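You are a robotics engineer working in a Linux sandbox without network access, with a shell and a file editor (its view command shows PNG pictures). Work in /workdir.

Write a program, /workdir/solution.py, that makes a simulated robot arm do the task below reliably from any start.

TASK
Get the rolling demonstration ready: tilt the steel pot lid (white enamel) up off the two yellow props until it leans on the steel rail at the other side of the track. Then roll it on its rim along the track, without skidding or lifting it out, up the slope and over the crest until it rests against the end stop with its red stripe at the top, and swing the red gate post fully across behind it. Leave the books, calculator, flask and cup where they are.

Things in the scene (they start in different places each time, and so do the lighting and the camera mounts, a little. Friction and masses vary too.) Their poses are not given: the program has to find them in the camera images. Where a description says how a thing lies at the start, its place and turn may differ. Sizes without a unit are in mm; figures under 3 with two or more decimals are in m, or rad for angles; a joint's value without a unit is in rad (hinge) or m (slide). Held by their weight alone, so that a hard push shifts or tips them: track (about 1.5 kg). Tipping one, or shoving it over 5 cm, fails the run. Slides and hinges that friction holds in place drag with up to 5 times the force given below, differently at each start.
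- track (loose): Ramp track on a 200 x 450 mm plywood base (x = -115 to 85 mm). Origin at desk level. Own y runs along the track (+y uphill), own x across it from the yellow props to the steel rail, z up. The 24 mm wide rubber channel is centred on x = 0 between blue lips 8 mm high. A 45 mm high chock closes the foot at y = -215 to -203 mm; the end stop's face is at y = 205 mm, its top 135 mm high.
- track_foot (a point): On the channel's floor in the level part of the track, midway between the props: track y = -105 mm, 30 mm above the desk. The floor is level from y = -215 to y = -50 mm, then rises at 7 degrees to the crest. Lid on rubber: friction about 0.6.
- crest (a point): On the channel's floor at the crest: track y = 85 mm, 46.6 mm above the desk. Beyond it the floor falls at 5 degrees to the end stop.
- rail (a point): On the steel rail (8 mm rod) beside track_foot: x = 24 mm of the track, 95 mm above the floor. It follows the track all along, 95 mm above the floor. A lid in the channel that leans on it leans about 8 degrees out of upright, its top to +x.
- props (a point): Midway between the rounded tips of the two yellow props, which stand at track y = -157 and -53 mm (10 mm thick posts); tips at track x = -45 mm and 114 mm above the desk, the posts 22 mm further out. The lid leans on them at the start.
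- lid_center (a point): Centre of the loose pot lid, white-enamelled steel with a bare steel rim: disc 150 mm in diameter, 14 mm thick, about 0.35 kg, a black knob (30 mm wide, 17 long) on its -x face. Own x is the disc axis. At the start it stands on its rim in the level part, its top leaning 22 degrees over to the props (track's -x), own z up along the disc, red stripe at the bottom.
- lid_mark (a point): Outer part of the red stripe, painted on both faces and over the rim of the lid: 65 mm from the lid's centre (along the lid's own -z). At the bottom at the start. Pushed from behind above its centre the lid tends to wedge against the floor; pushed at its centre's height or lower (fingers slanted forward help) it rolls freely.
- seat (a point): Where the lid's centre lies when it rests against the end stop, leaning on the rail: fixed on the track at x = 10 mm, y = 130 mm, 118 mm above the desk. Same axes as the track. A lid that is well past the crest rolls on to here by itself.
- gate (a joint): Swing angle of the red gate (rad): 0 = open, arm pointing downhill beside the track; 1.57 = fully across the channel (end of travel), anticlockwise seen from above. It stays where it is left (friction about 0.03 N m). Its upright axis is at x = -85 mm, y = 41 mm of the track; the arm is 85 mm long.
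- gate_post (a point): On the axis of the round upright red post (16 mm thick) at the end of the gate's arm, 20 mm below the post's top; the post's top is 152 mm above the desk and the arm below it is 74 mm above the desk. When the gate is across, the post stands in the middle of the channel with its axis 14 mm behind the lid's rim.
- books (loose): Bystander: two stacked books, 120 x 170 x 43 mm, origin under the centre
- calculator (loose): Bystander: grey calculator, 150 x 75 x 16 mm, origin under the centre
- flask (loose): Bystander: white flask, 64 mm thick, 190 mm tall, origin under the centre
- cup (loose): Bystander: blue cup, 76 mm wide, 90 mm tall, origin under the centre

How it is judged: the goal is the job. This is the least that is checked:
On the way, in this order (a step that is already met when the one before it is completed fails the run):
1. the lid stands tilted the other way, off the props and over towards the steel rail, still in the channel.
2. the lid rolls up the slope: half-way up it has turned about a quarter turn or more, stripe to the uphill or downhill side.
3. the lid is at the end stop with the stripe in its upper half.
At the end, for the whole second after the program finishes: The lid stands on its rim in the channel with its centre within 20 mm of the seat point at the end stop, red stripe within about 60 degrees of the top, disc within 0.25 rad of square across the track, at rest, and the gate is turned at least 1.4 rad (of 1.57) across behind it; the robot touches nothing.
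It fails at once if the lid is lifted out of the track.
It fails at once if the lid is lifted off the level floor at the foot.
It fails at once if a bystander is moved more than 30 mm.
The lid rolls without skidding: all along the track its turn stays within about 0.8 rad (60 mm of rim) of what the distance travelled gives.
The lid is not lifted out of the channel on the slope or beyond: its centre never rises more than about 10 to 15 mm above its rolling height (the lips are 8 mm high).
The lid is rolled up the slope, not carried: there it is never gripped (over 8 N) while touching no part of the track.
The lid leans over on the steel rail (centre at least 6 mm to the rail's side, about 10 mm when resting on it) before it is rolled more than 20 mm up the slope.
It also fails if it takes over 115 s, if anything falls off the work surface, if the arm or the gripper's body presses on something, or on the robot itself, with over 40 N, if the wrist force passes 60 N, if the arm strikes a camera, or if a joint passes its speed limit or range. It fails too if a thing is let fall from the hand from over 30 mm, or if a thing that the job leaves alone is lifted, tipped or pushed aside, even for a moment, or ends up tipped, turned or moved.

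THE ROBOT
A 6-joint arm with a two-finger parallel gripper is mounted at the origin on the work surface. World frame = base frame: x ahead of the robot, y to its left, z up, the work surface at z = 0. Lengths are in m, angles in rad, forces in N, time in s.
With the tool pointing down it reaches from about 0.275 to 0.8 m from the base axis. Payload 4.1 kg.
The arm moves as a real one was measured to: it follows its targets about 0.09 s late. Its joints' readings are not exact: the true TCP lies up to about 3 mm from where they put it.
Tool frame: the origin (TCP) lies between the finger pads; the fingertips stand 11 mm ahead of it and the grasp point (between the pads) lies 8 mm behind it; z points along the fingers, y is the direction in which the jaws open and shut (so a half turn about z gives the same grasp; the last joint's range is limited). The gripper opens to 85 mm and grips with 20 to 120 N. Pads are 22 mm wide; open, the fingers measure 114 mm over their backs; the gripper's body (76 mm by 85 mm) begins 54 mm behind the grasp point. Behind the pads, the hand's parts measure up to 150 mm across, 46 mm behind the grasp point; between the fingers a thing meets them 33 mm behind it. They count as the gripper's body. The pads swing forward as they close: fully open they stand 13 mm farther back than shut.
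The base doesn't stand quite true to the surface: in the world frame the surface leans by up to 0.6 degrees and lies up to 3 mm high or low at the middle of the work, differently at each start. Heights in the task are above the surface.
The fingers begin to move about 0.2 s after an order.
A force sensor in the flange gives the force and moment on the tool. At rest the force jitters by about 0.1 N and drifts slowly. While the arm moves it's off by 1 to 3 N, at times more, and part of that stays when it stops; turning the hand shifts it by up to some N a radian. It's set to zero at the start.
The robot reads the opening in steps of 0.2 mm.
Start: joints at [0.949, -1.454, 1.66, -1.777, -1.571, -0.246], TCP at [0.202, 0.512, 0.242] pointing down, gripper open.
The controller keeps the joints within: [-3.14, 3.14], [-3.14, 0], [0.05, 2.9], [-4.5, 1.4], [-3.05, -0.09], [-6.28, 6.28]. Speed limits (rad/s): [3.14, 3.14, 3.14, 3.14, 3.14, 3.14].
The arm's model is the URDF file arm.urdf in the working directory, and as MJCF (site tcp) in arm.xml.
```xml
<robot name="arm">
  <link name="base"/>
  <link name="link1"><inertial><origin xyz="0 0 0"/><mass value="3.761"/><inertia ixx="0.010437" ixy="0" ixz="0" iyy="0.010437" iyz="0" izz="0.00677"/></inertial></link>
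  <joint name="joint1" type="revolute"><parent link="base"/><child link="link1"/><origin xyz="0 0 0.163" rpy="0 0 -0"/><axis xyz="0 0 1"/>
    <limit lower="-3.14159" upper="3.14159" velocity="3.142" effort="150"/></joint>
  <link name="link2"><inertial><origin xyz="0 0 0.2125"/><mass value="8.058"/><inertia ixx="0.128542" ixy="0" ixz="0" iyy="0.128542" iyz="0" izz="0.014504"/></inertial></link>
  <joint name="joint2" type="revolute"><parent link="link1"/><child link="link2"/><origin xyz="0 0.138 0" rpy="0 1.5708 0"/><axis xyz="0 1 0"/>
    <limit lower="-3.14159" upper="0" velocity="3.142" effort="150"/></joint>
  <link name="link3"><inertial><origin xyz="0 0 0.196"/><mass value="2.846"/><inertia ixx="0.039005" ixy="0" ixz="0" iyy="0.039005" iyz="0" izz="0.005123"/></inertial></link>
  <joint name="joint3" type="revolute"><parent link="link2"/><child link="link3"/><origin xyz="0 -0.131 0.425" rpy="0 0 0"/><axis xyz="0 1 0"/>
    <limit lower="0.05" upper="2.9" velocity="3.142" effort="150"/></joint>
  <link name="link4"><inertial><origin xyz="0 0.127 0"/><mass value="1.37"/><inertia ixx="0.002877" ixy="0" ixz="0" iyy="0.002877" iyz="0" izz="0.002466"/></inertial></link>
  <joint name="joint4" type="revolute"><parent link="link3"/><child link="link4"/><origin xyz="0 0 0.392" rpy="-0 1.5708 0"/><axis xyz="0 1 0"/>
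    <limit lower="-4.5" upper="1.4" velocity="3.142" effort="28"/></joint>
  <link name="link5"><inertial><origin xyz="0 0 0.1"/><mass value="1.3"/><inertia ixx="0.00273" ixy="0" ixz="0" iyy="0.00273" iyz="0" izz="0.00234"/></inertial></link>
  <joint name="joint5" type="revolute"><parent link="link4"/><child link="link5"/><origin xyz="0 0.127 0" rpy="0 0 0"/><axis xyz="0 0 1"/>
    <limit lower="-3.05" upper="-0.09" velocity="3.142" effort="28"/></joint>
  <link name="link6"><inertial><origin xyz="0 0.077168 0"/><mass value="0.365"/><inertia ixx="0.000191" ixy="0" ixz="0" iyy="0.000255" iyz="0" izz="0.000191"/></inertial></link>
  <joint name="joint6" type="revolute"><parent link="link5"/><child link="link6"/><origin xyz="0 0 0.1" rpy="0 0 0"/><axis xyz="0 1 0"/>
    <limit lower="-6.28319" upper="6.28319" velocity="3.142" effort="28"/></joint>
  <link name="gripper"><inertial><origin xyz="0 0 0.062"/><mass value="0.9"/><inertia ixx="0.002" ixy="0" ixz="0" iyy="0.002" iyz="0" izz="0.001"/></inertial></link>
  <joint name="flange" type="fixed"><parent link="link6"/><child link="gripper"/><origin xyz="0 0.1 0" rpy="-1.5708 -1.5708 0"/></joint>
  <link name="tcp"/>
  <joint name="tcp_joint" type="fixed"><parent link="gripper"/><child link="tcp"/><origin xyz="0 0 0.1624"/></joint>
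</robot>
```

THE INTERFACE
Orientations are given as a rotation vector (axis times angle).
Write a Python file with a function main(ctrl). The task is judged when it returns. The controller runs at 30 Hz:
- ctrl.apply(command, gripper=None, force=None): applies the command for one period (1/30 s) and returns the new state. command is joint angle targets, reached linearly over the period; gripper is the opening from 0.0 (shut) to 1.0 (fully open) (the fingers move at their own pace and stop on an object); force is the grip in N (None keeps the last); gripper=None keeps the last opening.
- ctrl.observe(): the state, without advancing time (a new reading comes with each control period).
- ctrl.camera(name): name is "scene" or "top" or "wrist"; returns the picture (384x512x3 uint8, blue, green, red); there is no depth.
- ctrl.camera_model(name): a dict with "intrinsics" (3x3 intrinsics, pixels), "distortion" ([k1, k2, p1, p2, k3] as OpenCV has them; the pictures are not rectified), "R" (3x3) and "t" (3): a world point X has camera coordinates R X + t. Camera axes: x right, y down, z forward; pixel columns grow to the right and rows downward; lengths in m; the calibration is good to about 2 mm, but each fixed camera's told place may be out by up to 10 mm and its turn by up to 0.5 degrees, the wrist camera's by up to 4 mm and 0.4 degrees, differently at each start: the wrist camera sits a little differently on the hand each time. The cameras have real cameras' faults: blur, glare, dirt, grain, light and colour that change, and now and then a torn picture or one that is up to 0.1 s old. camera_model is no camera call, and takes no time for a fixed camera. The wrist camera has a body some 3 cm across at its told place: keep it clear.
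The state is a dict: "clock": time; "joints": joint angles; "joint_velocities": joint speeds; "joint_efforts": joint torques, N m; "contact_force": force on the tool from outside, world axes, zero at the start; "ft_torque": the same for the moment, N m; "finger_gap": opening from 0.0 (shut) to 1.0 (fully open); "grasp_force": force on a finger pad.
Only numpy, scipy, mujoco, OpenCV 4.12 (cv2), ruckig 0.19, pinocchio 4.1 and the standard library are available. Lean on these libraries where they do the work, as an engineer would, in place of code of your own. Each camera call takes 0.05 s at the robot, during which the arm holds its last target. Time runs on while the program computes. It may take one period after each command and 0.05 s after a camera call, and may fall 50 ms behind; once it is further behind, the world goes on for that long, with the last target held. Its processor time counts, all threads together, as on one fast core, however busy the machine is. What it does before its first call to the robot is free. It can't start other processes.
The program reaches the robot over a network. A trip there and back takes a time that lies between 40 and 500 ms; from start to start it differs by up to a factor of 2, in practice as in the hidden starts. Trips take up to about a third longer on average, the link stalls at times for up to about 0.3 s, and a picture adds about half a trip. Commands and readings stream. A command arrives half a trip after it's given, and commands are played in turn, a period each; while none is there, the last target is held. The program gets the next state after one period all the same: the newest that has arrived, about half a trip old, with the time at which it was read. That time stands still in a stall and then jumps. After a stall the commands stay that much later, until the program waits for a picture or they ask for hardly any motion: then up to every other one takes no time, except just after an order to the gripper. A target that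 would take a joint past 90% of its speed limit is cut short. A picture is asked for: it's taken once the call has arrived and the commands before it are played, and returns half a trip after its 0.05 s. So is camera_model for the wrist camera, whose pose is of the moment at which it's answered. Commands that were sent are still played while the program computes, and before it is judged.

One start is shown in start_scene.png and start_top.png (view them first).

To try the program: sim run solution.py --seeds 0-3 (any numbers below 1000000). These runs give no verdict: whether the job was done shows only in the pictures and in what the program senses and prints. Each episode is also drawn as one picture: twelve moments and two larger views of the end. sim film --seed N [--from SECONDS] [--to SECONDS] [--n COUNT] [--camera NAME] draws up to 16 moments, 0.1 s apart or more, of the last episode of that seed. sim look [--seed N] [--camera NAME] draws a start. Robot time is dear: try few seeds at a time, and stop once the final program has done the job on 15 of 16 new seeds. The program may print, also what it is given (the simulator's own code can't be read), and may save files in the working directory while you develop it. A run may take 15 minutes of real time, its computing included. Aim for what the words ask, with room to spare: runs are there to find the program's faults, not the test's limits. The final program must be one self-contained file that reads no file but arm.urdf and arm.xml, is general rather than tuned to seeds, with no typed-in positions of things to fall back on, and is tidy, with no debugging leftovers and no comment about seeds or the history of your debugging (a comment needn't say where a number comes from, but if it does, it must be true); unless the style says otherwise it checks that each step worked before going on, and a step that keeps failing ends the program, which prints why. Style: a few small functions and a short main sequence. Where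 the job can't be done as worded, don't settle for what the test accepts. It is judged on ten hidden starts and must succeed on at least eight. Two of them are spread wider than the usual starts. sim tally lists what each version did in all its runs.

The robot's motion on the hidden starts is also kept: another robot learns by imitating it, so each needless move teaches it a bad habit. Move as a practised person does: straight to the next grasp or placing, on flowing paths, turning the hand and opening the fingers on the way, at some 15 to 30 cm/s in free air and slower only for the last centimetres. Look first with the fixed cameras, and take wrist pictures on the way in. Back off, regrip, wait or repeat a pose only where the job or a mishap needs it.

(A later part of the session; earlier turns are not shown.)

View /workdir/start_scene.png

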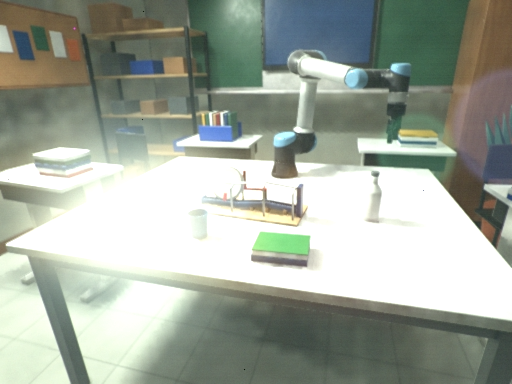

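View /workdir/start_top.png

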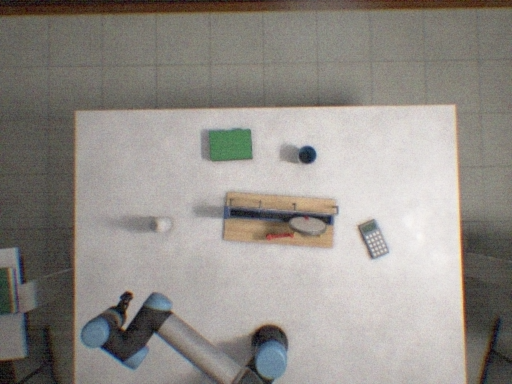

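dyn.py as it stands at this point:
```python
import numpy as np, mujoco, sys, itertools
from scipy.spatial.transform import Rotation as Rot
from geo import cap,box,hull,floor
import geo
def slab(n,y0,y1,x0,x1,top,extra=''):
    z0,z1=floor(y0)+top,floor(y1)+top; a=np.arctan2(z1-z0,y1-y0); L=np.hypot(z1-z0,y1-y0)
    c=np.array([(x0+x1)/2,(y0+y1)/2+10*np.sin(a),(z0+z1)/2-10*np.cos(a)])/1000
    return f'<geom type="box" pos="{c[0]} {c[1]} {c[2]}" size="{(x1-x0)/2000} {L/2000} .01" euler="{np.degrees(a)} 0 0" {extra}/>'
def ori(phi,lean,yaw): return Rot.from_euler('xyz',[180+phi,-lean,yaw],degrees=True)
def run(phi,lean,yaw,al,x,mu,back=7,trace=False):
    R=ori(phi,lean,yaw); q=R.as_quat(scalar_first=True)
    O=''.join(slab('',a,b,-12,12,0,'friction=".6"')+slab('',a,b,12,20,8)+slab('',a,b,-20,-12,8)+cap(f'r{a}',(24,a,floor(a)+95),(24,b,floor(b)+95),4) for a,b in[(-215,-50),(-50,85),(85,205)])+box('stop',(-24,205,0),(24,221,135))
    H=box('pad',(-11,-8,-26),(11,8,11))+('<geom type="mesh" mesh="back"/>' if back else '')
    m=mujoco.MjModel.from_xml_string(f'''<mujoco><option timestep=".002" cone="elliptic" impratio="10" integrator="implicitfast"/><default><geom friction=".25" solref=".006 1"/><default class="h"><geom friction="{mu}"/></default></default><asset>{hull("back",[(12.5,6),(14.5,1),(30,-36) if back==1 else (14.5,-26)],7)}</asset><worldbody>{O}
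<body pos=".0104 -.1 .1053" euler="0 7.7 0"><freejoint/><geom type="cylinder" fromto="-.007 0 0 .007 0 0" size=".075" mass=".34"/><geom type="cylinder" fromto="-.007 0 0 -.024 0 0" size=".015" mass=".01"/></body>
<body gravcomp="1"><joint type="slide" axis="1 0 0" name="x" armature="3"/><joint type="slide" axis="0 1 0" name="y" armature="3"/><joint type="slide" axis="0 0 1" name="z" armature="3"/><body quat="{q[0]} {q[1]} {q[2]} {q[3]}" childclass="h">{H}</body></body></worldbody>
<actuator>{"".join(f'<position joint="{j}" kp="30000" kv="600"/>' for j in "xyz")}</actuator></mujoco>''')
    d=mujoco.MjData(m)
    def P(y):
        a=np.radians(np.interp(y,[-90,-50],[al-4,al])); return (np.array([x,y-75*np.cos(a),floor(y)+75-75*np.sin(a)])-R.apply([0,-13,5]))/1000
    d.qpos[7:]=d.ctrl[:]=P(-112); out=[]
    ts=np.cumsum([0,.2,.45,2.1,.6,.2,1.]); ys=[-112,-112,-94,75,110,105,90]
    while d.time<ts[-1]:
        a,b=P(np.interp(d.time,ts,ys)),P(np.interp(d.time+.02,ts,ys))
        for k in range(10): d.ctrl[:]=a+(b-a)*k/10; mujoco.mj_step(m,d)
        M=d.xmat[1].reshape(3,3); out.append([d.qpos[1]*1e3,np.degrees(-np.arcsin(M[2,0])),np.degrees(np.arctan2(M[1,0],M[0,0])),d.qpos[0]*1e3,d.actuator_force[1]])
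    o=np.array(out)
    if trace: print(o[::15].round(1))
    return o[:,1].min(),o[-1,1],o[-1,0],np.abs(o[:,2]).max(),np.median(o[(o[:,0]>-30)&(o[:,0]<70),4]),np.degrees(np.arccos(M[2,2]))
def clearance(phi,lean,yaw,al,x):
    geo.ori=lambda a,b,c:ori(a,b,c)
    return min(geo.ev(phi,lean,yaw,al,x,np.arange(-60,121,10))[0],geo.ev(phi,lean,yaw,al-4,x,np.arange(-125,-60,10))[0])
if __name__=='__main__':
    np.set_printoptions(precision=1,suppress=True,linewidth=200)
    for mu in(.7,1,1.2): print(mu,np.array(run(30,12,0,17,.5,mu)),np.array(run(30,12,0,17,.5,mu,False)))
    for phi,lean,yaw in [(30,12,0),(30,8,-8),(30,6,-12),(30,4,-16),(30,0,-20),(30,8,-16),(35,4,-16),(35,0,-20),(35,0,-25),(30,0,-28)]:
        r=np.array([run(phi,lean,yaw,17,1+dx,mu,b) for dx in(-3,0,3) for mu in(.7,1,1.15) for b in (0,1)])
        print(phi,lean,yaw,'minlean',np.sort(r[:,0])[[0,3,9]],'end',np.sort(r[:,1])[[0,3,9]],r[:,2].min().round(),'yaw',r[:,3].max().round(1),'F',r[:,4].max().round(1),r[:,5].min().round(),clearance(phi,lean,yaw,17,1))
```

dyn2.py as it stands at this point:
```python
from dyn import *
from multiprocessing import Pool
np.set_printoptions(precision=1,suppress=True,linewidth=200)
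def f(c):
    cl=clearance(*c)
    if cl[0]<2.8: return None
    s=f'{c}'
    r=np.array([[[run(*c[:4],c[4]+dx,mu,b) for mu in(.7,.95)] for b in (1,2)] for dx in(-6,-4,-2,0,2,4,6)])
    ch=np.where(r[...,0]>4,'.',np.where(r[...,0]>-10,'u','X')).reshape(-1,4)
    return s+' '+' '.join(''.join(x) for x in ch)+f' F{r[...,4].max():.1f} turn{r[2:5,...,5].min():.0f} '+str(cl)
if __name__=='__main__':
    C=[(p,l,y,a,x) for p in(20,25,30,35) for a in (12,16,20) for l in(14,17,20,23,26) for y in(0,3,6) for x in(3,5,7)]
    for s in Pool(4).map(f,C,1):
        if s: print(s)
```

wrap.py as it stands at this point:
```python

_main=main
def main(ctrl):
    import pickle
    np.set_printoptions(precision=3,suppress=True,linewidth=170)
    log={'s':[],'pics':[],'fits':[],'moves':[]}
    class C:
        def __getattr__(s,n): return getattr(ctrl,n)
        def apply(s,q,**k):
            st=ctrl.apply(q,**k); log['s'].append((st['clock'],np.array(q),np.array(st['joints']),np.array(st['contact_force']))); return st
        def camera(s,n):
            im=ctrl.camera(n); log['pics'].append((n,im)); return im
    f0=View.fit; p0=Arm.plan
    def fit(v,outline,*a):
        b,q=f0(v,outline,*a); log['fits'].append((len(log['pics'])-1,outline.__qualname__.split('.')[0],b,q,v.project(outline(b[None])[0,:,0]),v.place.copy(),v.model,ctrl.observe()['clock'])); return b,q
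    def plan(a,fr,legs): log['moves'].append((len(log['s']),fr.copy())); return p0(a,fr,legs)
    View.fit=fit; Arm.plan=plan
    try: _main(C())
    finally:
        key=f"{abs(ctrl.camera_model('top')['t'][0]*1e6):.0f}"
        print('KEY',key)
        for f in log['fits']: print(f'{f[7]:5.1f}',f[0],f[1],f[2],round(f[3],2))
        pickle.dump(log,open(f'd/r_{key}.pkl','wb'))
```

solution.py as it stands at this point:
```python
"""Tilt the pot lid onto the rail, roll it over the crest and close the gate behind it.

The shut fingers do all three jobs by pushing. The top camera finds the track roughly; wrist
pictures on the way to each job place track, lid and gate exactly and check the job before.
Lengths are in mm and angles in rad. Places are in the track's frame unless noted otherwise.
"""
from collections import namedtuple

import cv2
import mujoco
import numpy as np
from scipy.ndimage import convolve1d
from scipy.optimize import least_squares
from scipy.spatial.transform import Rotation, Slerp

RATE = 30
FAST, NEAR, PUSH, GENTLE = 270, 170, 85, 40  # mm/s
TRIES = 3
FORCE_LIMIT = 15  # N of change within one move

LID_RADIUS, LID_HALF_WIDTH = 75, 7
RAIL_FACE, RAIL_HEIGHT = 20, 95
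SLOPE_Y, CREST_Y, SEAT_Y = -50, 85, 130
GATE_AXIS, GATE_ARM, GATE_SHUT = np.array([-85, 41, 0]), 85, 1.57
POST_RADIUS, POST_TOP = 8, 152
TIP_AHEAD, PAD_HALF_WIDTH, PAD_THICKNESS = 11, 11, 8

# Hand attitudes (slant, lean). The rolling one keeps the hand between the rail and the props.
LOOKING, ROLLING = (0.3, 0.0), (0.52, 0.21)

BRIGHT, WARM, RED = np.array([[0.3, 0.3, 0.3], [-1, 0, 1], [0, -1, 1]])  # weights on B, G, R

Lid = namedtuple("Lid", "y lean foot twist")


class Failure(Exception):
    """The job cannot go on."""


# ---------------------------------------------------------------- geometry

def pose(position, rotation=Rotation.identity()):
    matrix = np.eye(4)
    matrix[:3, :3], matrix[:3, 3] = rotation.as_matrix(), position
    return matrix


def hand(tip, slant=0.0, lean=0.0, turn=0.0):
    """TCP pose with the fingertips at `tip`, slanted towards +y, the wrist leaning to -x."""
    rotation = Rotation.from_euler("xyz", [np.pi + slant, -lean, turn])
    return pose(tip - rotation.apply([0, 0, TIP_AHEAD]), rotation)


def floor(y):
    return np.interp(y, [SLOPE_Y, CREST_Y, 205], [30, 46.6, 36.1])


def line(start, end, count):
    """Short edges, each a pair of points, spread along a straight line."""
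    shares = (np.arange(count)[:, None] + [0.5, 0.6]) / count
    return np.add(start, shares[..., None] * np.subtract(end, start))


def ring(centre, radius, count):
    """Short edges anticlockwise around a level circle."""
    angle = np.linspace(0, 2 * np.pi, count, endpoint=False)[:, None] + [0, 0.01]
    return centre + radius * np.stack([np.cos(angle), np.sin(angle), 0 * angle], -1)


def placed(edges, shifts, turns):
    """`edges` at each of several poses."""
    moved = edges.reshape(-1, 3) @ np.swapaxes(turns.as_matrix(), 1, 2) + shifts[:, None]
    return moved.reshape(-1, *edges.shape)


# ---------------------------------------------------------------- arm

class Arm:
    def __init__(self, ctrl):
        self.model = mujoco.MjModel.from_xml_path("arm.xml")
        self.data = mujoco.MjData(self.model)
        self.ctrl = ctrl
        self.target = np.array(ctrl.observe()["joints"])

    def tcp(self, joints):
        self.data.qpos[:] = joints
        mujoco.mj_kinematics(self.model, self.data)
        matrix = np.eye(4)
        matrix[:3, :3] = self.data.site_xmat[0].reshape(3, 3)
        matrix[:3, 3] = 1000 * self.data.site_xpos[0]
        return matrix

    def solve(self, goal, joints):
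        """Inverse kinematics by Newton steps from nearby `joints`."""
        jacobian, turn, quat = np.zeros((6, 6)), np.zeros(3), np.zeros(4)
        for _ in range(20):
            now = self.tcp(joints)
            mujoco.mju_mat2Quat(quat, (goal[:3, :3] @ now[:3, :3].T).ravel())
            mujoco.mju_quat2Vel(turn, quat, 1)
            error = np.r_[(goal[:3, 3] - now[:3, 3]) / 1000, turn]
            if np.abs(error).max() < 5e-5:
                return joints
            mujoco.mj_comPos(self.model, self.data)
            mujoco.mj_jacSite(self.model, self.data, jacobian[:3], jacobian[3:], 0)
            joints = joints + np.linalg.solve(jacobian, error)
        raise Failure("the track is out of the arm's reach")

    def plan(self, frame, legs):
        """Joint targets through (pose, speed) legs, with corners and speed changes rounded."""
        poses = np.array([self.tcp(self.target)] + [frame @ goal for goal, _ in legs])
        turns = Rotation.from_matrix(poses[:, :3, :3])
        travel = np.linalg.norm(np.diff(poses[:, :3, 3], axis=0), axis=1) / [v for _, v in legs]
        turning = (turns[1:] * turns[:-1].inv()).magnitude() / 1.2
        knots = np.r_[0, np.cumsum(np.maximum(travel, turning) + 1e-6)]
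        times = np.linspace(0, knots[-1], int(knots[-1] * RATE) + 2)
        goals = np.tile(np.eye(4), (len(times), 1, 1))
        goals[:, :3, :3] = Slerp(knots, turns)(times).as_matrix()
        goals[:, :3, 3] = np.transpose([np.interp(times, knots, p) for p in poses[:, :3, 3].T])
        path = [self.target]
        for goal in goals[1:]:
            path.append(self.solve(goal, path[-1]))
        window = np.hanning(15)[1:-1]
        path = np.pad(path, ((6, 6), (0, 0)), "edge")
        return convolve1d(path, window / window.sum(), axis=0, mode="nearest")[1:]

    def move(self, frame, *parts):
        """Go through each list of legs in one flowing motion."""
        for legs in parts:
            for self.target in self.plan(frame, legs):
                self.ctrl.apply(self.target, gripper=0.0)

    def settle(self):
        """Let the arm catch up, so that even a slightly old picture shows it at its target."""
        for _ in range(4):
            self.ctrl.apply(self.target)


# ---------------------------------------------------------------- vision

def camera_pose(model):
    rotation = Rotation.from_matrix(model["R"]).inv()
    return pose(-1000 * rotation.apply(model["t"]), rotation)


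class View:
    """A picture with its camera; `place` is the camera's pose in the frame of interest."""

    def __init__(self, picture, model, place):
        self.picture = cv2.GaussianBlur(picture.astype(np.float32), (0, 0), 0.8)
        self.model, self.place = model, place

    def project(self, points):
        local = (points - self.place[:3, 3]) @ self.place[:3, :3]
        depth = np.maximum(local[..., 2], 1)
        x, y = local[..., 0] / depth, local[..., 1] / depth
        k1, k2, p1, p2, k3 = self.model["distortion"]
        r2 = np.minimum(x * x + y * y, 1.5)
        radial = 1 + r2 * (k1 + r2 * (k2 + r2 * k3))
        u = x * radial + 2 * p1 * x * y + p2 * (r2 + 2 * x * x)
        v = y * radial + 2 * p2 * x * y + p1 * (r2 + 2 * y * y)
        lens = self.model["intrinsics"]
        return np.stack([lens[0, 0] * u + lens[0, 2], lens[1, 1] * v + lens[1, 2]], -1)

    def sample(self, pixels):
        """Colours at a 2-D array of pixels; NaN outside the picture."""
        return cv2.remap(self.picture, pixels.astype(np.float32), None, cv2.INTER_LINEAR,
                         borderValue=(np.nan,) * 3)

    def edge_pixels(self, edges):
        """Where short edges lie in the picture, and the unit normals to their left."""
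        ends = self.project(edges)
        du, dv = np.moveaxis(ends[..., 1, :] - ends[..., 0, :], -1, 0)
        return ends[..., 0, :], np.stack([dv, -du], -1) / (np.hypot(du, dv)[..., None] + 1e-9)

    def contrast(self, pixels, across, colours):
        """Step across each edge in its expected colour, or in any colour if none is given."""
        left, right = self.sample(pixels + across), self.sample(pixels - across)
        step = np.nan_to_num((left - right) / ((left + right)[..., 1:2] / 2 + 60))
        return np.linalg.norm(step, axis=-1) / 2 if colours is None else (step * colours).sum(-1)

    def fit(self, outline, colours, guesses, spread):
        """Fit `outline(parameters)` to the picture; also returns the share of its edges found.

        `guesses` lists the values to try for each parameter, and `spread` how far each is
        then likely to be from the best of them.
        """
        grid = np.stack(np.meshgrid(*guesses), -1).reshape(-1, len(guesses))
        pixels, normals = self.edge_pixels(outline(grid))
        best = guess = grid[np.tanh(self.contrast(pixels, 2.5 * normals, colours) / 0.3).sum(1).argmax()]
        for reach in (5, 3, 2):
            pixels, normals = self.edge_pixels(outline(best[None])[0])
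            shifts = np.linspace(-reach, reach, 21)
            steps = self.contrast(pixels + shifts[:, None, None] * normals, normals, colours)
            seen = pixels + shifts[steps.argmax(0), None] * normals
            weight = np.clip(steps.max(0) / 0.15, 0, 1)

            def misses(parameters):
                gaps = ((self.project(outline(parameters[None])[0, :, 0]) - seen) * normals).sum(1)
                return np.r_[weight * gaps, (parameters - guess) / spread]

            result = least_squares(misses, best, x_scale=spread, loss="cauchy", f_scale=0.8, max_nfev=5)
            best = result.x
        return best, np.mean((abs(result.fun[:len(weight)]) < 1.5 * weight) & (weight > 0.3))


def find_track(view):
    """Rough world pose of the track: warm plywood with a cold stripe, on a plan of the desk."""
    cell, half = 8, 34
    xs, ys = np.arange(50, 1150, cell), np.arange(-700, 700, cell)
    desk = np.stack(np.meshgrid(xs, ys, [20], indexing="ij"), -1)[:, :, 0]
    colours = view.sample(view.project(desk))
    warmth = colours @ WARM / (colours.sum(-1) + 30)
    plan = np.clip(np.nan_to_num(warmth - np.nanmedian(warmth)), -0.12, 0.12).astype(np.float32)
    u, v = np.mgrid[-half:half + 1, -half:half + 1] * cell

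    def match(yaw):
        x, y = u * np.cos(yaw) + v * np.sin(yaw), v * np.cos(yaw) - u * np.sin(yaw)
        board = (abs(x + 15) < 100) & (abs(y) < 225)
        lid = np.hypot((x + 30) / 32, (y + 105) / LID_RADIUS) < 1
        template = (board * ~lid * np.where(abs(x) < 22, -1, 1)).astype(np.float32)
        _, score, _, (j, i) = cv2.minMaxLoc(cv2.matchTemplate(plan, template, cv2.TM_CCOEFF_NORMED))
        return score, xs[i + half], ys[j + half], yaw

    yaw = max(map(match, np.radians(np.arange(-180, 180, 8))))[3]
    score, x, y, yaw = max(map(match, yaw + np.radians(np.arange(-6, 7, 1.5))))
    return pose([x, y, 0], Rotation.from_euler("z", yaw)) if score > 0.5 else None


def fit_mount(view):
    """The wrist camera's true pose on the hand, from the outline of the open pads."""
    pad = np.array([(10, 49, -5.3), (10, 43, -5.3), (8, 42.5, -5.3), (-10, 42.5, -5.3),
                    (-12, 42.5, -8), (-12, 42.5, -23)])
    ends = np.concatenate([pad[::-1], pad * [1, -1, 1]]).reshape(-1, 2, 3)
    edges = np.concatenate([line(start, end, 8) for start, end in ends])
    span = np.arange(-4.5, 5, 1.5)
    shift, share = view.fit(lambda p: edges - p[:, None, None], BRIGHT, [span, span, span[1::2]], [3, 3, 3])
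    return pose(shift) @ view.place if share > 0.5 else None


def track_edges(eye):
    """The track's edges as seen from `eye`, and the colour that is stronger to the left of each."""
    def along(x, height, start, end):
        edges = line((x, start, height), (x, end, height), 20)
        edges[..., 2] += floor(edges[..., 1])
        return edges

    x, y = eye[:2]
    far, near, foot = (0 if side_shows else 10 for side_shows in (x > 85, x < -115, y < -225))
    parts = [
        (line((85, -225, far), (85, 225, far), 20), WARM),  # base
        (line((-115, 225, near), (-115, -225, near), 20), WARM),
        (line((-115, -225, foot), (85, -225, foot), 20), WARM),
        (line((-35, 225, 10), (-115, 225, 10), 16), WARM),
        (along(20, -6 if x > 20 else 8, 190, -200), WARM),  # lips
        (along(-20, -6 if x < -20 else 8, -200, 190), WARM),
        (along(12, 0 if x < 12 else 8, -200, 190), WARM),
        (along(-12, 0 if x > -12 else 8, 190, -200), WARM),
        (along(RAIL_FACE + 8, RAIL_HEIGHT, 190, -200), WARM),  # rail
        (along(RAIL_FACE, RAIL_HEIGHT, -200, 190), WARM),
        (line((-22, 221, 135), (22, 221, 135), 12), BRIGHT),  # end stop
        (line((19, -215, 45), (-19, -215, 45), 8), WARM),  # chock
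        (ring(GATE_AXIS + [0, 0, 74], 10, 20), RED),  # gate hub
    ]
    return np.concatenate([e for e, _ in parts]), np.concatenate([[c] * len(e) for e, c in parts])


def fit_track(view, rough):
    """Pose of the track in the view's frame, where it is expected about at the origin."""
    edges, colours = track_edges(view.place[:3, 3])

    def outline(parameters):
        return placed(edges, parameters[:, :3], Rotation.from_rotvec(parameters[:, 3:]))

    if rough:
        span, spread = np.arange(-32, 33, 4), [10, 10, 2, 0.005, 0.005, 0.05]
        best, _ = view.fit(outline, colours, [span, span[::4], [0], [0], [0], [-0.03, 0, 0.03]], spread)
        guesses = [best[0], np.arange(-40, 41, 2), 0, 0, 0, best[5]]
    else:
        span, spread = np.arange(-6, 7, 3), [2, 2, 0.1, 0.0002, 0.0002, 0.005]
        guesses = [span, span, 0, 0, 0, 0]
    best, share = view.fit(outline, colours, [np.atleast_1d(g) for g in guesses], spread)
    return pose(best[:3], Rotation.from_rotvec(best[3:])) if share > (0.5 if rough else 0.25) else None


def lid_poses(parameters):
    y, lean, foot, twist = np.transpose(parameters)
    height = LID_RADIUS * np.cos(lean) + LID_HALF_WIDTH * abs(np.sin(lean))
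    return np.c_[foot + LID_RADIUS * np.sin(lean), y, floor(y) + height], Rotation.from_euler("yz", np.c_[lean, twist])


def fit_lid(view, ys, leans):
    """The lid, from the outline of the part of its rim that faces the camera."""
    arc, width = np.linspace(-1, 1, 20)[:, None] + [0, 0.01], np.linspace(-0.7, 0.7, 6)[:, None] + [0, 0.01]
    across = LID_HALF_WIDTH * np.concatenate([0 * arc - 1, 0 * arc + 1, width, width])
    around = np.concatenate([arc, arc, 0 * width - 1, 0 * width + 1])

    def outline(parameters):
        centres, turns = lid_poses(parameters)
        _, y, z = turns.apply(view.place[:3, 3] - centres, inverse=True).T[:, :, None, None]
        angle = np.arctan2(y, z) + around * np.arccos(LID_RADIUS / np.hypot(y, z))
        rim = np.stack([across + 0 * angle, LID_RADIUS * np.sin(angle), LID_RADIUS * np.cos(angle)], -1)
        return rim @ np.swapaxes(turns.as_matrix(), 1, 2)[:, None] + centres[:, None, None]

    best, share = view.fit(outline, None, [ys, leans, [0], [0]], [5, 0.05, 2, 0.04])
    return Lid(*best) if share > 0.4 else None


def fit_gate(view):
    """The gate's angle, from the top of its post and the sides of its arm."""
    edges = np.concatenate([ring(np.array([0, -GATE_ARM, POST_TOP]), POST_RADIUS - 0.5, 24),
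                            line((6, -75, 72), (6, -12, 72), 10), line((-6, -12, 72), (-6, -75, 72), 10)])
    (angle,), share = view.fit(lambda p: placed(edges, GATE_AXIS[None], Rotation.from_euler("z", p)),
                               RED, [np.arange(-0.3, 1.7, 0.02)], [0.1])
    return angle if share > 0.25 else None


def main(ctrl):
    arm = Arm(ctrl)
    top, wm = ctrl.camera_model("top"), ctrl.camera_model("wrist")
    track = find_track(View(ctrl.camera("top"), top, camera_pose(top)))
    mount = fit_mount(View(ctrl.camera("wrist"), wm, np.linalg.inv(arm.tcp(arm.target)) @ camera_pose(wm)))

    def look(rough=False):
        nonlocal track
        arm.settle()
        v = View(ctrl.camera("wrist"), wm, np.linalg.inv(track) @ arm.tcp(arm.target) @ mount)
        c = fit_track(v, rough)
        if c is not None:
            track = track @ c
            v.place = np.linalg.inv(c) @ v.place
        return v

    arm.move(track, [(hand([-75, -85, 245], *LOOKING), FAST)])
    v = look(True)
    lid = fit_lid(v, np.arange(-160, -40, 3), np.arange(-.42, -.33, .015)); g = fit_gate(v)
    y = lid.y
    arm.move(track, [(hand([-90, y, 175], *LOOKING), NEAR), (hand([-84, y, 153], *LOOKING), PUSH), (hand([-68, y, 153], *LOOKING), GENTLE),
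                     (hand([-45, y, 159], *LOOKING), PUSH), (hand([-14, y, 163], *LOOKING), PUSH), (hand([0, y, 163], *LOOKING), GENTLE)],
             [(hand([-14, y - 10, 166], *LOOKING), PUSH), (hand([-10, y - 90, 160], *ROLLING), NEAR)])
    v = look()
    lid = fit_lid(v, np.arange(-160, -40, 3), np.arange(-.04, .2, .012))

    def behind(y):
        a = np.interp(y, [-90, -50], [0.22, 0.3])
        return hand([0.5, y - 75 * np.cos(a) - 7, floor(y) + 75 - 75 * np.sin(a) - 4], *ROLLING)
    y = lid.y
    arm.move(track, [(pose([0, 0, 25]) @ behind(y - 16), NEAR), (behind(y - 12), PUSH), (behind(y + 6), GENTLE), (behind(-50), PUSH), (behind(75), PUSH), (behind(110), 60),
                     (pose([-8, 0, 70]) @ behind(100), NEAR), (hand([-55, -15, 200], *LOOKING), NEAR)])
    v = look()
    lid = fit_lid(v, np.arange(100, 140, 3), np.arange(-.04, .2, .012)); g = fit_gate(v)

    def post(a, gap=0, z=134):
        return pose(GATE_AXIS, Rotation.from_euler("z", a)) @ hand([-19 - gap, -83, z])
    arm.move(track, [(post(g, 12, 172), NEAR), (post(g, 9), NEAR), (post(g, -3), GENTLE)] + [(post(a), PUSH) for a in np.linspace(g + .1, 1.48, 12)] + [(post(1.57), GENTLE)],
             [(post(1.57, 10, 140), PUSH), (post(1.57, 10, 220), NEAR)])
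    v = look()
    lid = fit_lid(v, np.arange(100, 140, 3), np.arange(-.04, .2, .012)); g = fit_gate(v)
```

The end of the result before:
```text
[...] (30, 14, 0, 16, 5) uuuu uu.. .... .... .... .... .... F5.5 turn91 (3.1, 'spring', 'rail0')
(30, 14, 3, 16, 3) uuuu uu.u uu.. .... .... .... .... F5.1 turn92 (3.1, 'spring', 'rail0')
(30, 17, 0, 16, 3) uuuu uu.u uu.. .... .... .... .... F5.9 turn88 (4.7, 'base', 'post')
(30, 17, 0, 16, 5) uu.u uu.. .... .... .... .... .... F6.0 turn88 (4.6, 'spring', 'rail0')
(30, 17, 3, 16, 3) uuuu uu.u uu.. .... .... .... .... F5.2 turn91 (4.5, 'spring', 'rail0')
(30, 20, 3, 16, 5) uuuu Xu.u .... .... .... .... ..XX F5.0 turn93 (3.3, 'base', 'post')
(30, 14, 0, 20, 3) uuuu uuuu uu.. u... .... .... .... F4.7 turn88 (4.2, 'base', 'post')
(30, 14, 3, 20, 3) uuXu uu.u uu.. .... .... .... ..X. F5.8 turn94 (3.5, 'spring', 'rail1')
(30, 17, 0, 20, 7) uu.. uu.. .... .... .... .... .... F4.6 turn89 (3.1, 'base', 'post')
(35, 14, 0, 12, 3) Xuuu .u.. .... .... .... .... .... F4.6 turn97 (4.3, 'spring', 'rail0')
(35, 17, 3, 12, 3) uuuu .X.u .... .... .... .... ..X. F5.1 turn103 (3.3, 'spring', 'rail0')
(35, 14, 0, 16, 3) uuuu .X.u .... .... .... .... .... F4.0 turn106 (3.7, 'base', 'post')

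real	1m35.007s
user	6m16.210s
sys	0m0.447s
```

```bash
cd /workdir; python - <<'E'
s=open('dyn.py').read()
s=s.replace("np.interp(y,[-90,-50],[al-4,al])","AL(y,al)").replace("def run(","def AL(y,al): return np.interp(y,[-90,-55,65,100],[12,al,al,4])\ndef run(")
a=s.index("    return min(geo.ev"); b=s.index("\n",a)
s=s[:a]+"    return min((*geo.ev(phi,lean,yaw,AL(y,al),x,[y])[0],int(y)) for y in np.arange(-125,111,8))"+s[b:]
open('dyn.py','w').write(s)
s=open('dyn2.py').read()
s=s.replace("for p in(20,25,30,35) for a in (12,16,20) for l in(14,17,20,23,26) for y in(0,3,6) for x in(3,5,7)","for p in(34,38,42,46) for a in (18,22,26) for l in(14,17,20,23) for y in(0,2) for x in(4,6)").replace("(.7,.95)","(.7,.9)")
open('dyn2.py','w').write(s)
E
time python dyn2.py
```

```text
(34, 17, 0, 18, 4) uuuu uu.X .... .... .... .... .... F2.8 turn123 (4.8, 'spring', 'rail1', 75)
(34, 17, 0, 18, 6) uu.X .... .... .... .... .... .... F3.0 turn123 (2.8, 'spring', 'rail1', 75)
(34, 20, 0, 18, 6) uu.u .... .... .... .... .... .... F2.9 turn125 (4.2, 'spring', 'rail1', 75)
(34, 20, 2, 18, 4) uuXu .u.X .... .... .... .... ..XX F2.8 turn128 (4.7, 'spring', 'rail1', 75)
(34, 20, 2, 18, 6) .u.X .... .... .... .... ..XX ..X. F2.8 turn128 (2.8, 'spring', 'rail1', 75)
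(34, 23, 0, 18, 4) uuXu .uuu .... .... .... .... .... F3.1 turn127 (6.8, 'base2', 'post', 67)
(34, 23, 2, 18, 6) .XuX .... .... .... .... ...X ..XX F3.6 turn128 (4.2, 'spring', 'rail1', 67)
(34, 17, 0, 22, 4) uuXu Xu.X .X.. .... .... .... ...X F2.7 turn81 (5.0, 'spring', 'rail1', 83)
(34, 17, 0, 22, 6) Xu.X .X.. .... .... .... ...X ..XX F3.6 turn126 (3.1, 'spring', 'rail1', 75)
(34, 20, 2, 22, 6) uu.u .X.. .... .... .... ..XX ..XX F3.1 turn128 (2.8, 'spring', 'rail1', 75)
(34, 23, 0, 22, 4) uuXu uu.X uu.. .... .... .... ..XX F2.8 turn129 (4.3, 'base2', 'post', 67)
(34, 23, 0, 22, 6) uu.X uu.. .... .... .... ..XX ..XX F2.8 turn128 (5.5, 'spring', 'rail1', 75)
(34, 23, 2, 22, 6) uu.u .X.. .... .... .... ..XX ..XX F2.6 turn129 (4.1, 'spring', 'rail1', 75)
(34, 17, 0, 26, 4) uuXu uuu. uu.. .... .... .... ..X. F2.9 turn127 (4.7, 'spring', 'rail1', 83)
(34, 20, 0, 26, 6) uuu. uu.. .X.. .... .... ..XX ..XX F2.8 turn57 (4.0, 'spring', 'rail1', 83)
(34, 20, 2, 26, 4) uuuX uu.. Xu.. uu.. .... .... ..XX F2.6 turn70 (4.6, 'spring', 'rail1', 83)
(34, 23, 0, 26, 6) uu.u uu.. uu.. .... .... ..XX ..XX F2.6 turn130 (4.1, 'base2', 'post', 59)
(34, 23, 2, 26, 6) uu.u uu.. Xu.. .... .... ..XX ..XX F2.5 turn86 (4.0, 'spring', 'rail1', 83)
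(38, 14, 0, 18, 4) uuuu .... .... .... .... .... .... F2.4 turn132 (2.9, 'spring', 'rail1', 83)
(38, 17, 0, 18, 4) uuuu .... .... .... .... .... .... F2.5 turn131 (4.0, 'spring', 'rail1', 75)
(38, 20, 0, 18, 6) .... .... .... .... .... .... .... F2.8 turn134 (3.1, 'spring', 'rail1', 75)
(38, 23, 2, 18, 4) .u.X .... .... .... .... .... X.XX F2.4 turn139 (4.7, 'spring', 'rail1', 75)
(38, 14, 0, 22, 4) uuuu .X.. .... .... .... .... .... F2.2 turn133 (2.8, 'spring', 'rail1', 83)
(38, 17, 0, 22, 4) Xuuu XXuu .... .... .... .... .... F2.3 turn132 (3.9, 'spring', 'rail1', 83)
(38, 20, 0, 22, 4) Xuuu .X.X .... .... .... .... ..X. F2.4 turn132 (5.0, 'spring', 'rail1', 83)
(38, 20, 0, 22, 6) .X.X .... .... .... .... ..X. ..XX F2.5 turn132 (3.0, 'spring', 'rail1', 83)
(38, 23, 0, 22, 6) uX.u .... .... .... .... ..XX ..XX F2.5 turn133 (4.3, 'spring', 'rail1', 83)
(38, 23, 2, 22, 6) .u.. .... .... .... .... ..XX X.XX F2.5 turn133 (2.8, 'spring', 'rail1', 83)
(38, 14, 0, 26, 4) uuuu uu.. .... .... .... ..X. ...X F2.2 turn134 (3.0, 'spring', 'rail1', 91)
(38, 17, 0, 26, 4) uuuu uu.. .... .... .... .... ..X. F2.3 turn132 (4.2, 'spring', 'rail1', 83)
(42, 17, 0, 18, 4) uu.X .... .... .... .... ..X. .... F2.3 turn141 (3.0, 'spring', 'rail1', 83)
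(42, 20, 0, 18, 4) uX.u .... .... .... .... X... X.X. F2.1 turn140 (4.0, 'spring', 'rail1', 83)
(42, 23, 2, 18, 4) uX.u .... .... .... .... XXXX XXXX F2.2 turn141 (3.5, 'spring', 'rail1', 83)
(42, 17, 0, 22, 4) uu.X .... .... .... .... ..X. .... F2.2 turn137 (3.1, 'spring', 'rail1', 91)
(42, 20, 0, 22, 4) uu.u .... .... .... .... ..X. X.X. F2.2 turn138 (3.0, 'base', 'prop-157', 3)
(46, 20, 0, 18, 4) .uuX .... .... .... .... .XX. XXXX F2.3 turn140 (2.9, 'spring', 'rail1', 91)

real	0m18.708s
user	1m12.469s
sys	0m0.238s
```

```bash
cd /workdir; python - <<'E'
s=open('solution.py').read()
s=s[:s.index("def main(ctrl):")]
s=s.replace("LOOKING, ROLLING = (0.3, 0.0), (0.52, 0.21)","LOOKING, ROLLING = (0.3, 0.0), (0.66, 0.35)")
s=s.replace("FORCE_LIMIT = 15  # N of change within one move","FORCE_LIMIT = 20  # N of change within one move")
s=s.replace("TIP_AHEAD, PAD_HALF_WIDTH, PAD_THICKNESS = 11, 11, 8","TIP_AHEAD, PAD_HALF_WIDTH = 11, 11\nKNUCKLE = np.array([0, -13, 5])  # tool frame: the leading finger's back corner, which meets the rim")
s=s.replace("SLOPE_Y, CREST_Y, SEAT_Y = -50, 85, 130","SLOPE_Y, CREST_Y, SEAT_Y = -50, 85, 130\nAT_FOOT, AT_SEAT = np.arange(-160, -45, 2.5), np.arange(100, 140, 2.5)  # where to seek the lid")
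a=s.index("    def plan("); b=s.index("    def settle(")
blk=s[a:b]
blk=blk.replace("def plan(self, frame, legs):","def plan(self, start, frame, legs):").replace("self.tcp(self.target)] +","self.tcp(start)] +").replace("path = [self.target]","path = [start]")
blk=blk.replace('mode="nearest")[1:]','mode="nearest")[1:]')
blk=blk[:blk.index("    def move(")]+'''    def move(self, frame, *strokes):
        """Flow through each stroke's legs, fingers shut. If the hand is blocked, go back."""
        path = [self.target]
        for legs in strokes:
            path.extend(self.plan(path[-1], frame, legs))
        unloaded = np.array(self.ctrl.observe()["contact_force"])
        for step in range(1, len(path)):
            force = self.ctrl.apply(path[step], gripper=0.0)["contact_force"]
            if np.linalg.norm(force - unloaded) > FORCE_LIMIT:
                print("The hand met something; going back.")
                for joints in path[step::-1]:
                    self.ctrl.apply(joints)
                return
        self.target = path[-1]

'''
s=s[:a]+blk+s[b:]
a=s.index("def fit_lid("); b=s.index("def fit_gate(")
s=s[:a]+'''def band(middle, half_width, radius, count):
    """Outline of the side of a disc as rows of (x, share of the arc facing the camera, radius)."""
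    left, right = middle - half_width, middle + half_width
    return np.concatenate([line((x, -1, radius), (x, 1, radius), count) for x in (left, right)]
                          + [line((left, end, radius), (right, end, radius), 8) for end in (-1, 1)])


def fit_lid(view, ys, on_props):
    """The lid, from the outline of its rim and, unless it leans over it, its knob."""
    bands = band(0, LID_HALF_WIDTH, LID_RADIUS, 14)
    if not on_props:
        bands = np.concatenate([bands, band(-19, 5, 15, 5)])
    x, around, radius = np.moveaxis(bands, -1, 0)

    def outline(parameters):
        centres, turns = lid_poses(parameters)
        _, y, z = turns.apply(view.place[:3, 3] - centres, inverse=True).T[:, :, None, None]
        angle = np.arctan2(y, z) + around * np.arccos(radius / np.hypot(y, z))
        rim = np.stack([x + 0 * angle, radius * np.sin(angle), radius * np.cos(angle)], -1)
        return rim @ np.swapaxes(turns.as_matrix(), 1, 2)[:, None] + centres[:, None, None]

    leans = np.arange(-0.43, -0.32, 0.015) if on_props else np.arange(-0.03, 0.2, 0.015)
    best, share = view.fit(outline, None, [ys, leans, [0], [0]], [5, 0.05, 2, 0.04])
    return Lid(*best) if share > 0.5 else None


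def stripe_angle(view, lid):
    """How far the red stripe is from the top of the rim; None if it does not show."""
    angles = np.linspace(-1.3, 0.7, 80)
    centre, turn = lid_poses([lid])
    rim = centre + turn.apply(LID_RADIUS * np.c_[0 * angles, np.sin(angles), np.cos(angles)])
    colours = view.sample(view.project(rim)[None])[0]
    redness = np.nan_to_num(colours @ RED / (colours.sum(-1) + 30))
    red = redness - np.median(redness) > 0.08
    return np.median(angles[red]) if red.sum() >= 3 else None


'''+s[b:]
s+='''# ---------------------------------------------------------------- paths

def above_foot(y):
    """Where the hand waits behind a lid at `y`, ready to come down for the roll."""
    return hand([-18, y - 92, 160], *ROLLING)


ABOVE_PROPS = hand([-75, -85, 245], *LOOKING)
ABOVE_GATE = hand([-55, -15, 200], *LOOKING)


def tilt_legs(lid, extra):
    """Come down beside the lid and push its top over in an arc until it meets the rail."""
    def beside(x, height):
        return hand([x - PAD_HALF_WIDTH, lid.y, floor(lid.y) + height], *LOOKING)

    top = 2 * LID_RADIUS
    x, height = lid.foot + top * np.sin(lid.lean) - LID_HALF_WIDTH, top * np.cos(lid.lean) - 16
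    legs = [(beside(x - 18, 165), NEAR), (beside(x - 12, height), NEAR), (beside(x + 5, height), GENTLE)]
    if x < -40:
        legs += [(beside(-32, 130), PUSH), (beside(-3, 133), PUSH)]
    return legs + [(beside(11.5 + extra, 133), GENTLE)], [(beside(-5, 137), PUSH)]


def roll_legs(lid):
    """Push the rim from behind, below the centre, until the lid runs on beyond the crest."""
    def behind(y):
        # On the rail's half of the rim the finger's friction does not pull the lid upright.
        below = np.interp(y, [-90, -55, 65, 100], [0.21, 0.33, 0.33, 0.07])
        contact = [5, y - LID_RADIUS * np.cos(below), floor(y) + LID_RADIUS * (1 - np.sin(below))]
        attitude = Rotation.from_matrix(hand(np.zeros(3), *ROLLING)[:3, :3])
        return pose(contact - attitude.apply(KNUCKLE), attitude)

    legs = [(pose([-9, -2, 25]) @ behind(lid.y - 14), NEAR), (behind(lid.y - 12), PUSH), (behind(lid.y + 5), GENTLE)]
    legs += [(behind(y), PUSH) for y in (-55, 65, CREST_Y) if y > lid.y + 5]
    return legs + [(behind(108), 60), (pose([-22, -8, 65]) @ behind(108), NEAR), (ABOVE_GATE, NEAR)]


def gate_legs(angle, extra):
    """Come down behind the post and sweep it round, the hand turning with the gate."""
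    def behind(angle, gap=0, height=POST_TOP - 18):
        tip = [-POST_RADIUS - PAD_HALF_WIDTH - gap, 2 - GATE_ARM, height]
        return pose(GATE_AXIS, Rotation.from_euler("z", angle)) @ hand(tip)

    legs = [(behind(angle, 12, POST_TOP + 20), NEAR), (behind(angle, 9), NEAR), (behind(angle, -2), GENTLE)]
    legs += [(behind(a), 110) for a in np.arange(angle + 0.1, GATE_SHUT - 0.08, 0.05)]
    return (legs + [(behind(GATE_SHUT, 0.8 - extra), GENTLE)],
            [(behind(GATE_SHUT, 10, POST_TOP - 10), PUSH), (behind(GATE_SHUT, 10, POST_TOP + 70), NEAR)])


# ---------------------------------------------------------------- the job

def first(attempt):
    """The first result of `attempt()` that is not None, if a few tries give one."""
    return next((result for result in (attempt() for _ in range(TRIES)) if result is not None), None)


def need(result, problem):
    if result is None:
        raise Failure(problem)
    return result


def until(done, step, problem):
    """Do `step(number of failed tries)` until `done()` holds."""
    for failed in range(TRIES):
        if done():
            return
        step(failed)
    if not done():
        raise Failure(problem)


class Job:
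    """The steps, and what the last pictures showed of the track, the lid and the gate."""

    def __init__(self, ctrl):
        self.ctrl, self.arm = ctrl, Arm(ctrl)
        top, self.wrist = ctrl.camera_model("top"), ctrl.camera_model("wrist")
        self.track = need(first(lambda: find_track(View(ctrl.camera("top"), top, camera_pose(top)))),
                          "the top camera does not show the track")
        told = np.linalg.inv(self.arm.tcp(self.arm.target)) @ camera_pose(self.wrist)
        seen = first(lambda: fit_mount(View(ctrl.camera("wrist"), self.wrist, told)))
        self.mount = told if seen is None else seen
        self.lid = self.gate = self.stripe = None

    def look(self, read, rough=False):
        """Correct the track's pose from a wrist picture and return what `read` finds in it."""
        def attempt():
            place = np.linalg.inv(self.track) @ self.arm.tcp(self.arm.target) @ self.mount
            view = View(self.ctrl.camera("wrist"), self.wrist, place)
            shift = fit_track(view, rough)
            if shift is None:
                return None
            self.track, view.place = self.track @ shift, np.linalg.inv(shift) @ place
            return read(view)

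        self.arm.settle()
        return first(attempt)

    def look_at_foot(self):
        self.lid = need(self.look(lambda view: fit_lid(view, AT_FOOT, False) or fit_lid(view, AT_FOOT, True)),
                        "the lid is not standing at the foot of the track")

    def look_at_seat(self):
        def read(view):
            lid, gate = fit_lid(view, AT_SEAT, False), fit_gate(view)
            stripe = lid and stripe_angle(view, lid)
            return None if stripe is None or gate is None else (lid, gate, stripe)

        self.lid, self.gate, self.stripe = self.look(read) or (None, None, None)

    def approach(self):
        self.arm.move(self.track, [(ABOVE_PROPS, FAST)])
        self.lid = need(self.look(lambda view: fit_lid(view, AT_FOOT, True), rough=True),
                        "the wrist camera does not show the lid on its props")

    def tilt(self, failed):
        push, leave = tilt_legs(self.lid, 1.5 * failed)
        if self.lid.y < SLOPE_Y:
            self.arm.move(self.track, push, leave + [(above_foot(self.lid.y), NEAR)])
            self.look_at_foot()
        else:
            self.arm.move(self.track, push, leave + [(ABOVE_GATE, NEAR)])
            self.look_at_seat()

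    def roll(self, failed):
        if failed:
            self.arm.move(self.track, [(above_foot(AT_FOOT.mean()), NEAR)])
            self.look_at_foot()
            until(self.on_rail, self.tilt, "the lid does not stay on the rail")
            self.arm.move(self.track, [(above_foot(self.lid.y), NEAR)])
        self.arm.move(self.track, roll_legs(self.lid))
        self.look_at_seat()

    def close_gate(self, failed):
        self.arm.move(self.track, *gate_legs(self.gate, 1.5 * failed))
        self.gate = need(self.look(fit_gate), "the wrist camera does not show the gate")

    def on_rail(self):
        lid = need(self.lid, "the lid is no longer where it was")
        return lid.foot + LID_HALF_WIDTH + RAIL_HEIGHT * np.tan(lid.lean) > RAIL_FACE - 4

    def seated(self):
        return self.stripe is not None and abs(self.stripe) < 1 and abs(self.lid.y - SEAT_Y) < 10

    def gate_shut(self):
        return self.gate > GATE_SHUT - 0.07


def main(ctrl):
    try:
        job = Job(ctrl)
        job.approach()
        until(job.on_rail, job.tilt, "the lid does not stay on the rail")
        until(job.seated, job.roll, "the lid is not at the end stop with its stripe up")
        until(job.on_rail, job.tilt, "the lid at the end stop does not lean on the rail")
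        until(job.gate_shut, job.close_gate, "the gate does not close")
        print(f"Done: stripe {np.degrees(job.stripe):.0f} degrees from the top, gate at {job.gate:.2f} rad.")
    except Failure as failure:
        print(f"Stopped: {failure}.")
'''
open('solution.py','w').write(s)
s=open('wrap.py').read()
s=s.replace("def plan(a,fr,legs)","def plan(a,st,fr,legs)").replace("p0(a,fr,legs)","p0(a,st,fr,legs)")
open('wrap.py','w').write(s)
E
cat > t6.py <<'E'
from solution import *
import pickle,sys,time
np.set_printoptions(precision=3,suppress=True,linewidth=170)
f0=View.fit; last=[]
def fit(v,*a):
    r=f0(v,*a); last[:]=r; return r
View.fit=fit
for key in sys.argv[1:]:
    L=pickle.load(open(f'd/r_{key}.pkl','rb'))
    for f in L['fits']:
        if f[1]!='fit_lid': continue
        v=View(L['pics'][f[0]][1],f[6],f[5]); s=f'{key} {f[0]}'
        for ys,p in((AT_FOOT,True),(AT_FOOT,False),(AT_SEAT,False)):
            l=fit_lid(v,ys,p); s+=f' | {last[0]} {last[1]:.2f}'
        print(s,l and stripe_angle(v,l))
E
python t6.py 32049
cat > t7.py <<'E'
import solution as S, geo, numpy as np, mujoco
from scipy.spatial.transform import Rotation as Rot
class C:
    def observe(s): return {'joints':[0.949,-1.454,1.66,-1.777,-1.571,-0.246]}
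arm=S.Arm(C()); T=S.pose([550,0,0]); q=arm.target
def chk(name,strokes,lid=None,g=.33):
    global q
    geo.m=geo.model(g); geo.d=mujoco.MjData(geo.m)
    for legs in strokes:
        P=arm.plan(q,T,legs); q=P[-1]; r=[]; rl=[]
        if lid: 
            c,t=S.lid_poses([lid]); geo.d.mocap_pos[0]=c[0]/1000; geo.d.mocap_quat[0]=t.as_quat(scalar_first=True)[0]
        for j in P:
            H=np.linalg.inv(T)@arm.tcp(j); r.append((*geo.clear(H[:3,3],Rot.from_matrix(H[:3,:3])),H[:3,3].round().tolist()))
            rl.append(round(min(mujoco.mj_geomDistance(geo.m,geo.d,a,geo.lid,.05,None) for a in geo.hand)*1000))
        print(name,len(P)/30,min(r),'lid',rl[::2] if lid else '')
chk('app',[[(S.ABOVE_PROPS,270)]])
for y in(-90,-120):
    q0=q; l=S.Lid(y,-.384,0,0); a,b=S.tilt_legs(l,0); chk('tilt',[a],l); l=l._replace(lean=.136); chk('leave',[b+[(S.above_foot(y),170)]],l); chk('roll',[S.roll_legs(l)],l); q1=q; q=q0
q=q1; l=S.Lid(130,0,0,0); a,b=S.tilt_legs(l,0); chk('tilt2',[a,b+[(S.ABOVE_GATE,170)]],l)
geo.obs=[i for i in geo.obs if geo.m.geom(i).name!='post']
chk('gate',S.gate_legs(.2,0),l._replace(lean=.136))
E
python t7.py
```

```text
32049 2 | [-95.893  -0.478  12.048  -0.01 ] 0.84 | [-51.689   0.064   4.449  -0.026] 0.36 | [106.12    0.162  -7.51    0.034] 0.41 None
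32049 3 | [-153.369   -0.346    0.803   -0.004] 0.61 | [-95.577   0.093   5.085  -0.022] 0.70 | [134.153   0.11   -0.708   0.013] 0.49 None
32049 4 | [-45.897  -0.329  -0.202  -0.002] 0.20 | [-49.809   0.062  -2.333   0.002] 0.39 | [128.654  -0.025   7.053  -0.011] 0.84 -0.14810126582278482
32049 5 | [-50.713  -0.341   0.521  -0.03 ] 0.45 | [-53.734   0.132  -2.299  -0.016] 0.54 | [130.     -0.044   8.918  -0.006] 0.54 -1.0341772151898736
app 2.8666666666666667 (50.0, 'back', 'br-215', [-348.0, 510.0, 243.0]) lid 
tilt 2.433333333333333 (33.8, 'pad', 'rail0', [0.0, -93.0, 174.0]) lid [50, 50, 50, 50, 50, 48, 39, 30, 22, 16, 14, 12, 10, 7, 5, 2, -1, -4, -8, -13, -18, -17, -12, -6, -1, 4, 10, 14, 18, 21, 24, 26, 28, 30, 31, 31, 31]
leave 1.1666666666666667 (33.8, 'pad', 'rail0', [0.0, -93.0, 174.0]) lid [-1, 0, 1, 4, 8, 12, 14, 16, 16, 16, 16, 18, 23, 28, 32, 35, 36, 36]
roll 4.8 (0.0, 'fol', 'chock', [6.0, -142.0, 78.0]) lid [36, 36, 34, 31, 26, 21, 17, 15, 14, 13, 12, 12, 11, 9, 8, 5, 3, 0, -3, -6, -10, -15, -17, -20, -23, -23, -23, -23, -23, -23, -23, -23, -23, -22, -22, -22, -22, -22, -22, -22, -22, -22, -22, -22, -22, -21, -21, -19, -16, -14, -13, -12, -11, -10, -9, -7, -5, -1, 4, 10, 16, 22, 30, 38, 44, 49, 50, 50, 50, 50, 50, 50]
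tilt 2.5 (33.8, 'pad', 'rail0', [0.0, -123.0, 174.0]) lid [50, 50, 50, 50, 50, 50, 44, 36, 29, 21, 16, 14, 12, 10, 7, 5, 2, -1, -4, -8, -13, -18, -17, -12, -6, -1, 4, 10, 14, 18, 21, 24, 26, 28, 30, 31, 31, 31]
leave 1.1666666666666667 (33.8, 'pad', 'rail0', [0.0, -123.0, 174.0]) lid [-1, 0, 1, 4, 8, 12, 14, 16, 16, 16, 16, 18, 23, 28, 32, 35, 36, 36]
roll 5.133333333333334 (4.1, 'spring', 'rail1', [6.0, -8.0, 99.0]) lid [36, 36, 34, 31, 26, 21, 17, 15, 14, 13, 12, 12, 11, 9, 7, 5, 2, 0, -3, -7, -11, -15, -18, -22, -23, -23, -23, -23, -23, -23, -23, -23, -23, -23, -23, -23, -23, -23, -23, -22, -22, -22, -22, -22, -22, -22, -20, -18, -16, -15, -13, -12, -11, -9, -8, -6, -6, -5, -5, -4, -3, -1, 2, 7, 13, 19, 27, 35, 44, 50, 50, 50, 50, 50, 50, 50, 50]
tilt2 2.2333333333333334 (33.0, 'pad', 'rail2', [0.0, 127.0, 186.0]) lid [50, 50, 50, 50, 50, 50, 50, 50, 50, 44, 39, 35, 31, 28, 25, 21, 18, 15, 13, 10, 8, 5, 3, 0, -3, -5, -8, -11, -13, -15, -17, -18, -18, -18]
tilt2 1.5 (33.0, 'pad', 'rail2', [0.0, 127.0, 186.0]) lid [-18, -18, -17, -14, -10, -6, -1, 2, 5, 8, 13, 20, 27, 36, 45, 50, 50, 50, 50, 50, 50, 50, 50]
gate 2.533333333333333 (10.2, 'back', 'rail1', [-2.0, 21.0, 145.0]) lid [50, 50, 50, 50, 50, 50, 50, 50, 50, 50, 50, 50, 50, 50, 50, 50, 50, 50, 50, 50, 50, 50, 50, 50, 50, 50, 50, 50, 50, 47, 41, 36, 31, 28, 26, 25, 24, 24]
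gate 1.0333333333333334 (10.2, 'back', 'rail1', [-2.0, 21.0, 145.0]) lid [24, 24, 25, 28, 31, 34, 38, 43, 48, 50, 50, 50, 50, 50, 50, 50]
```

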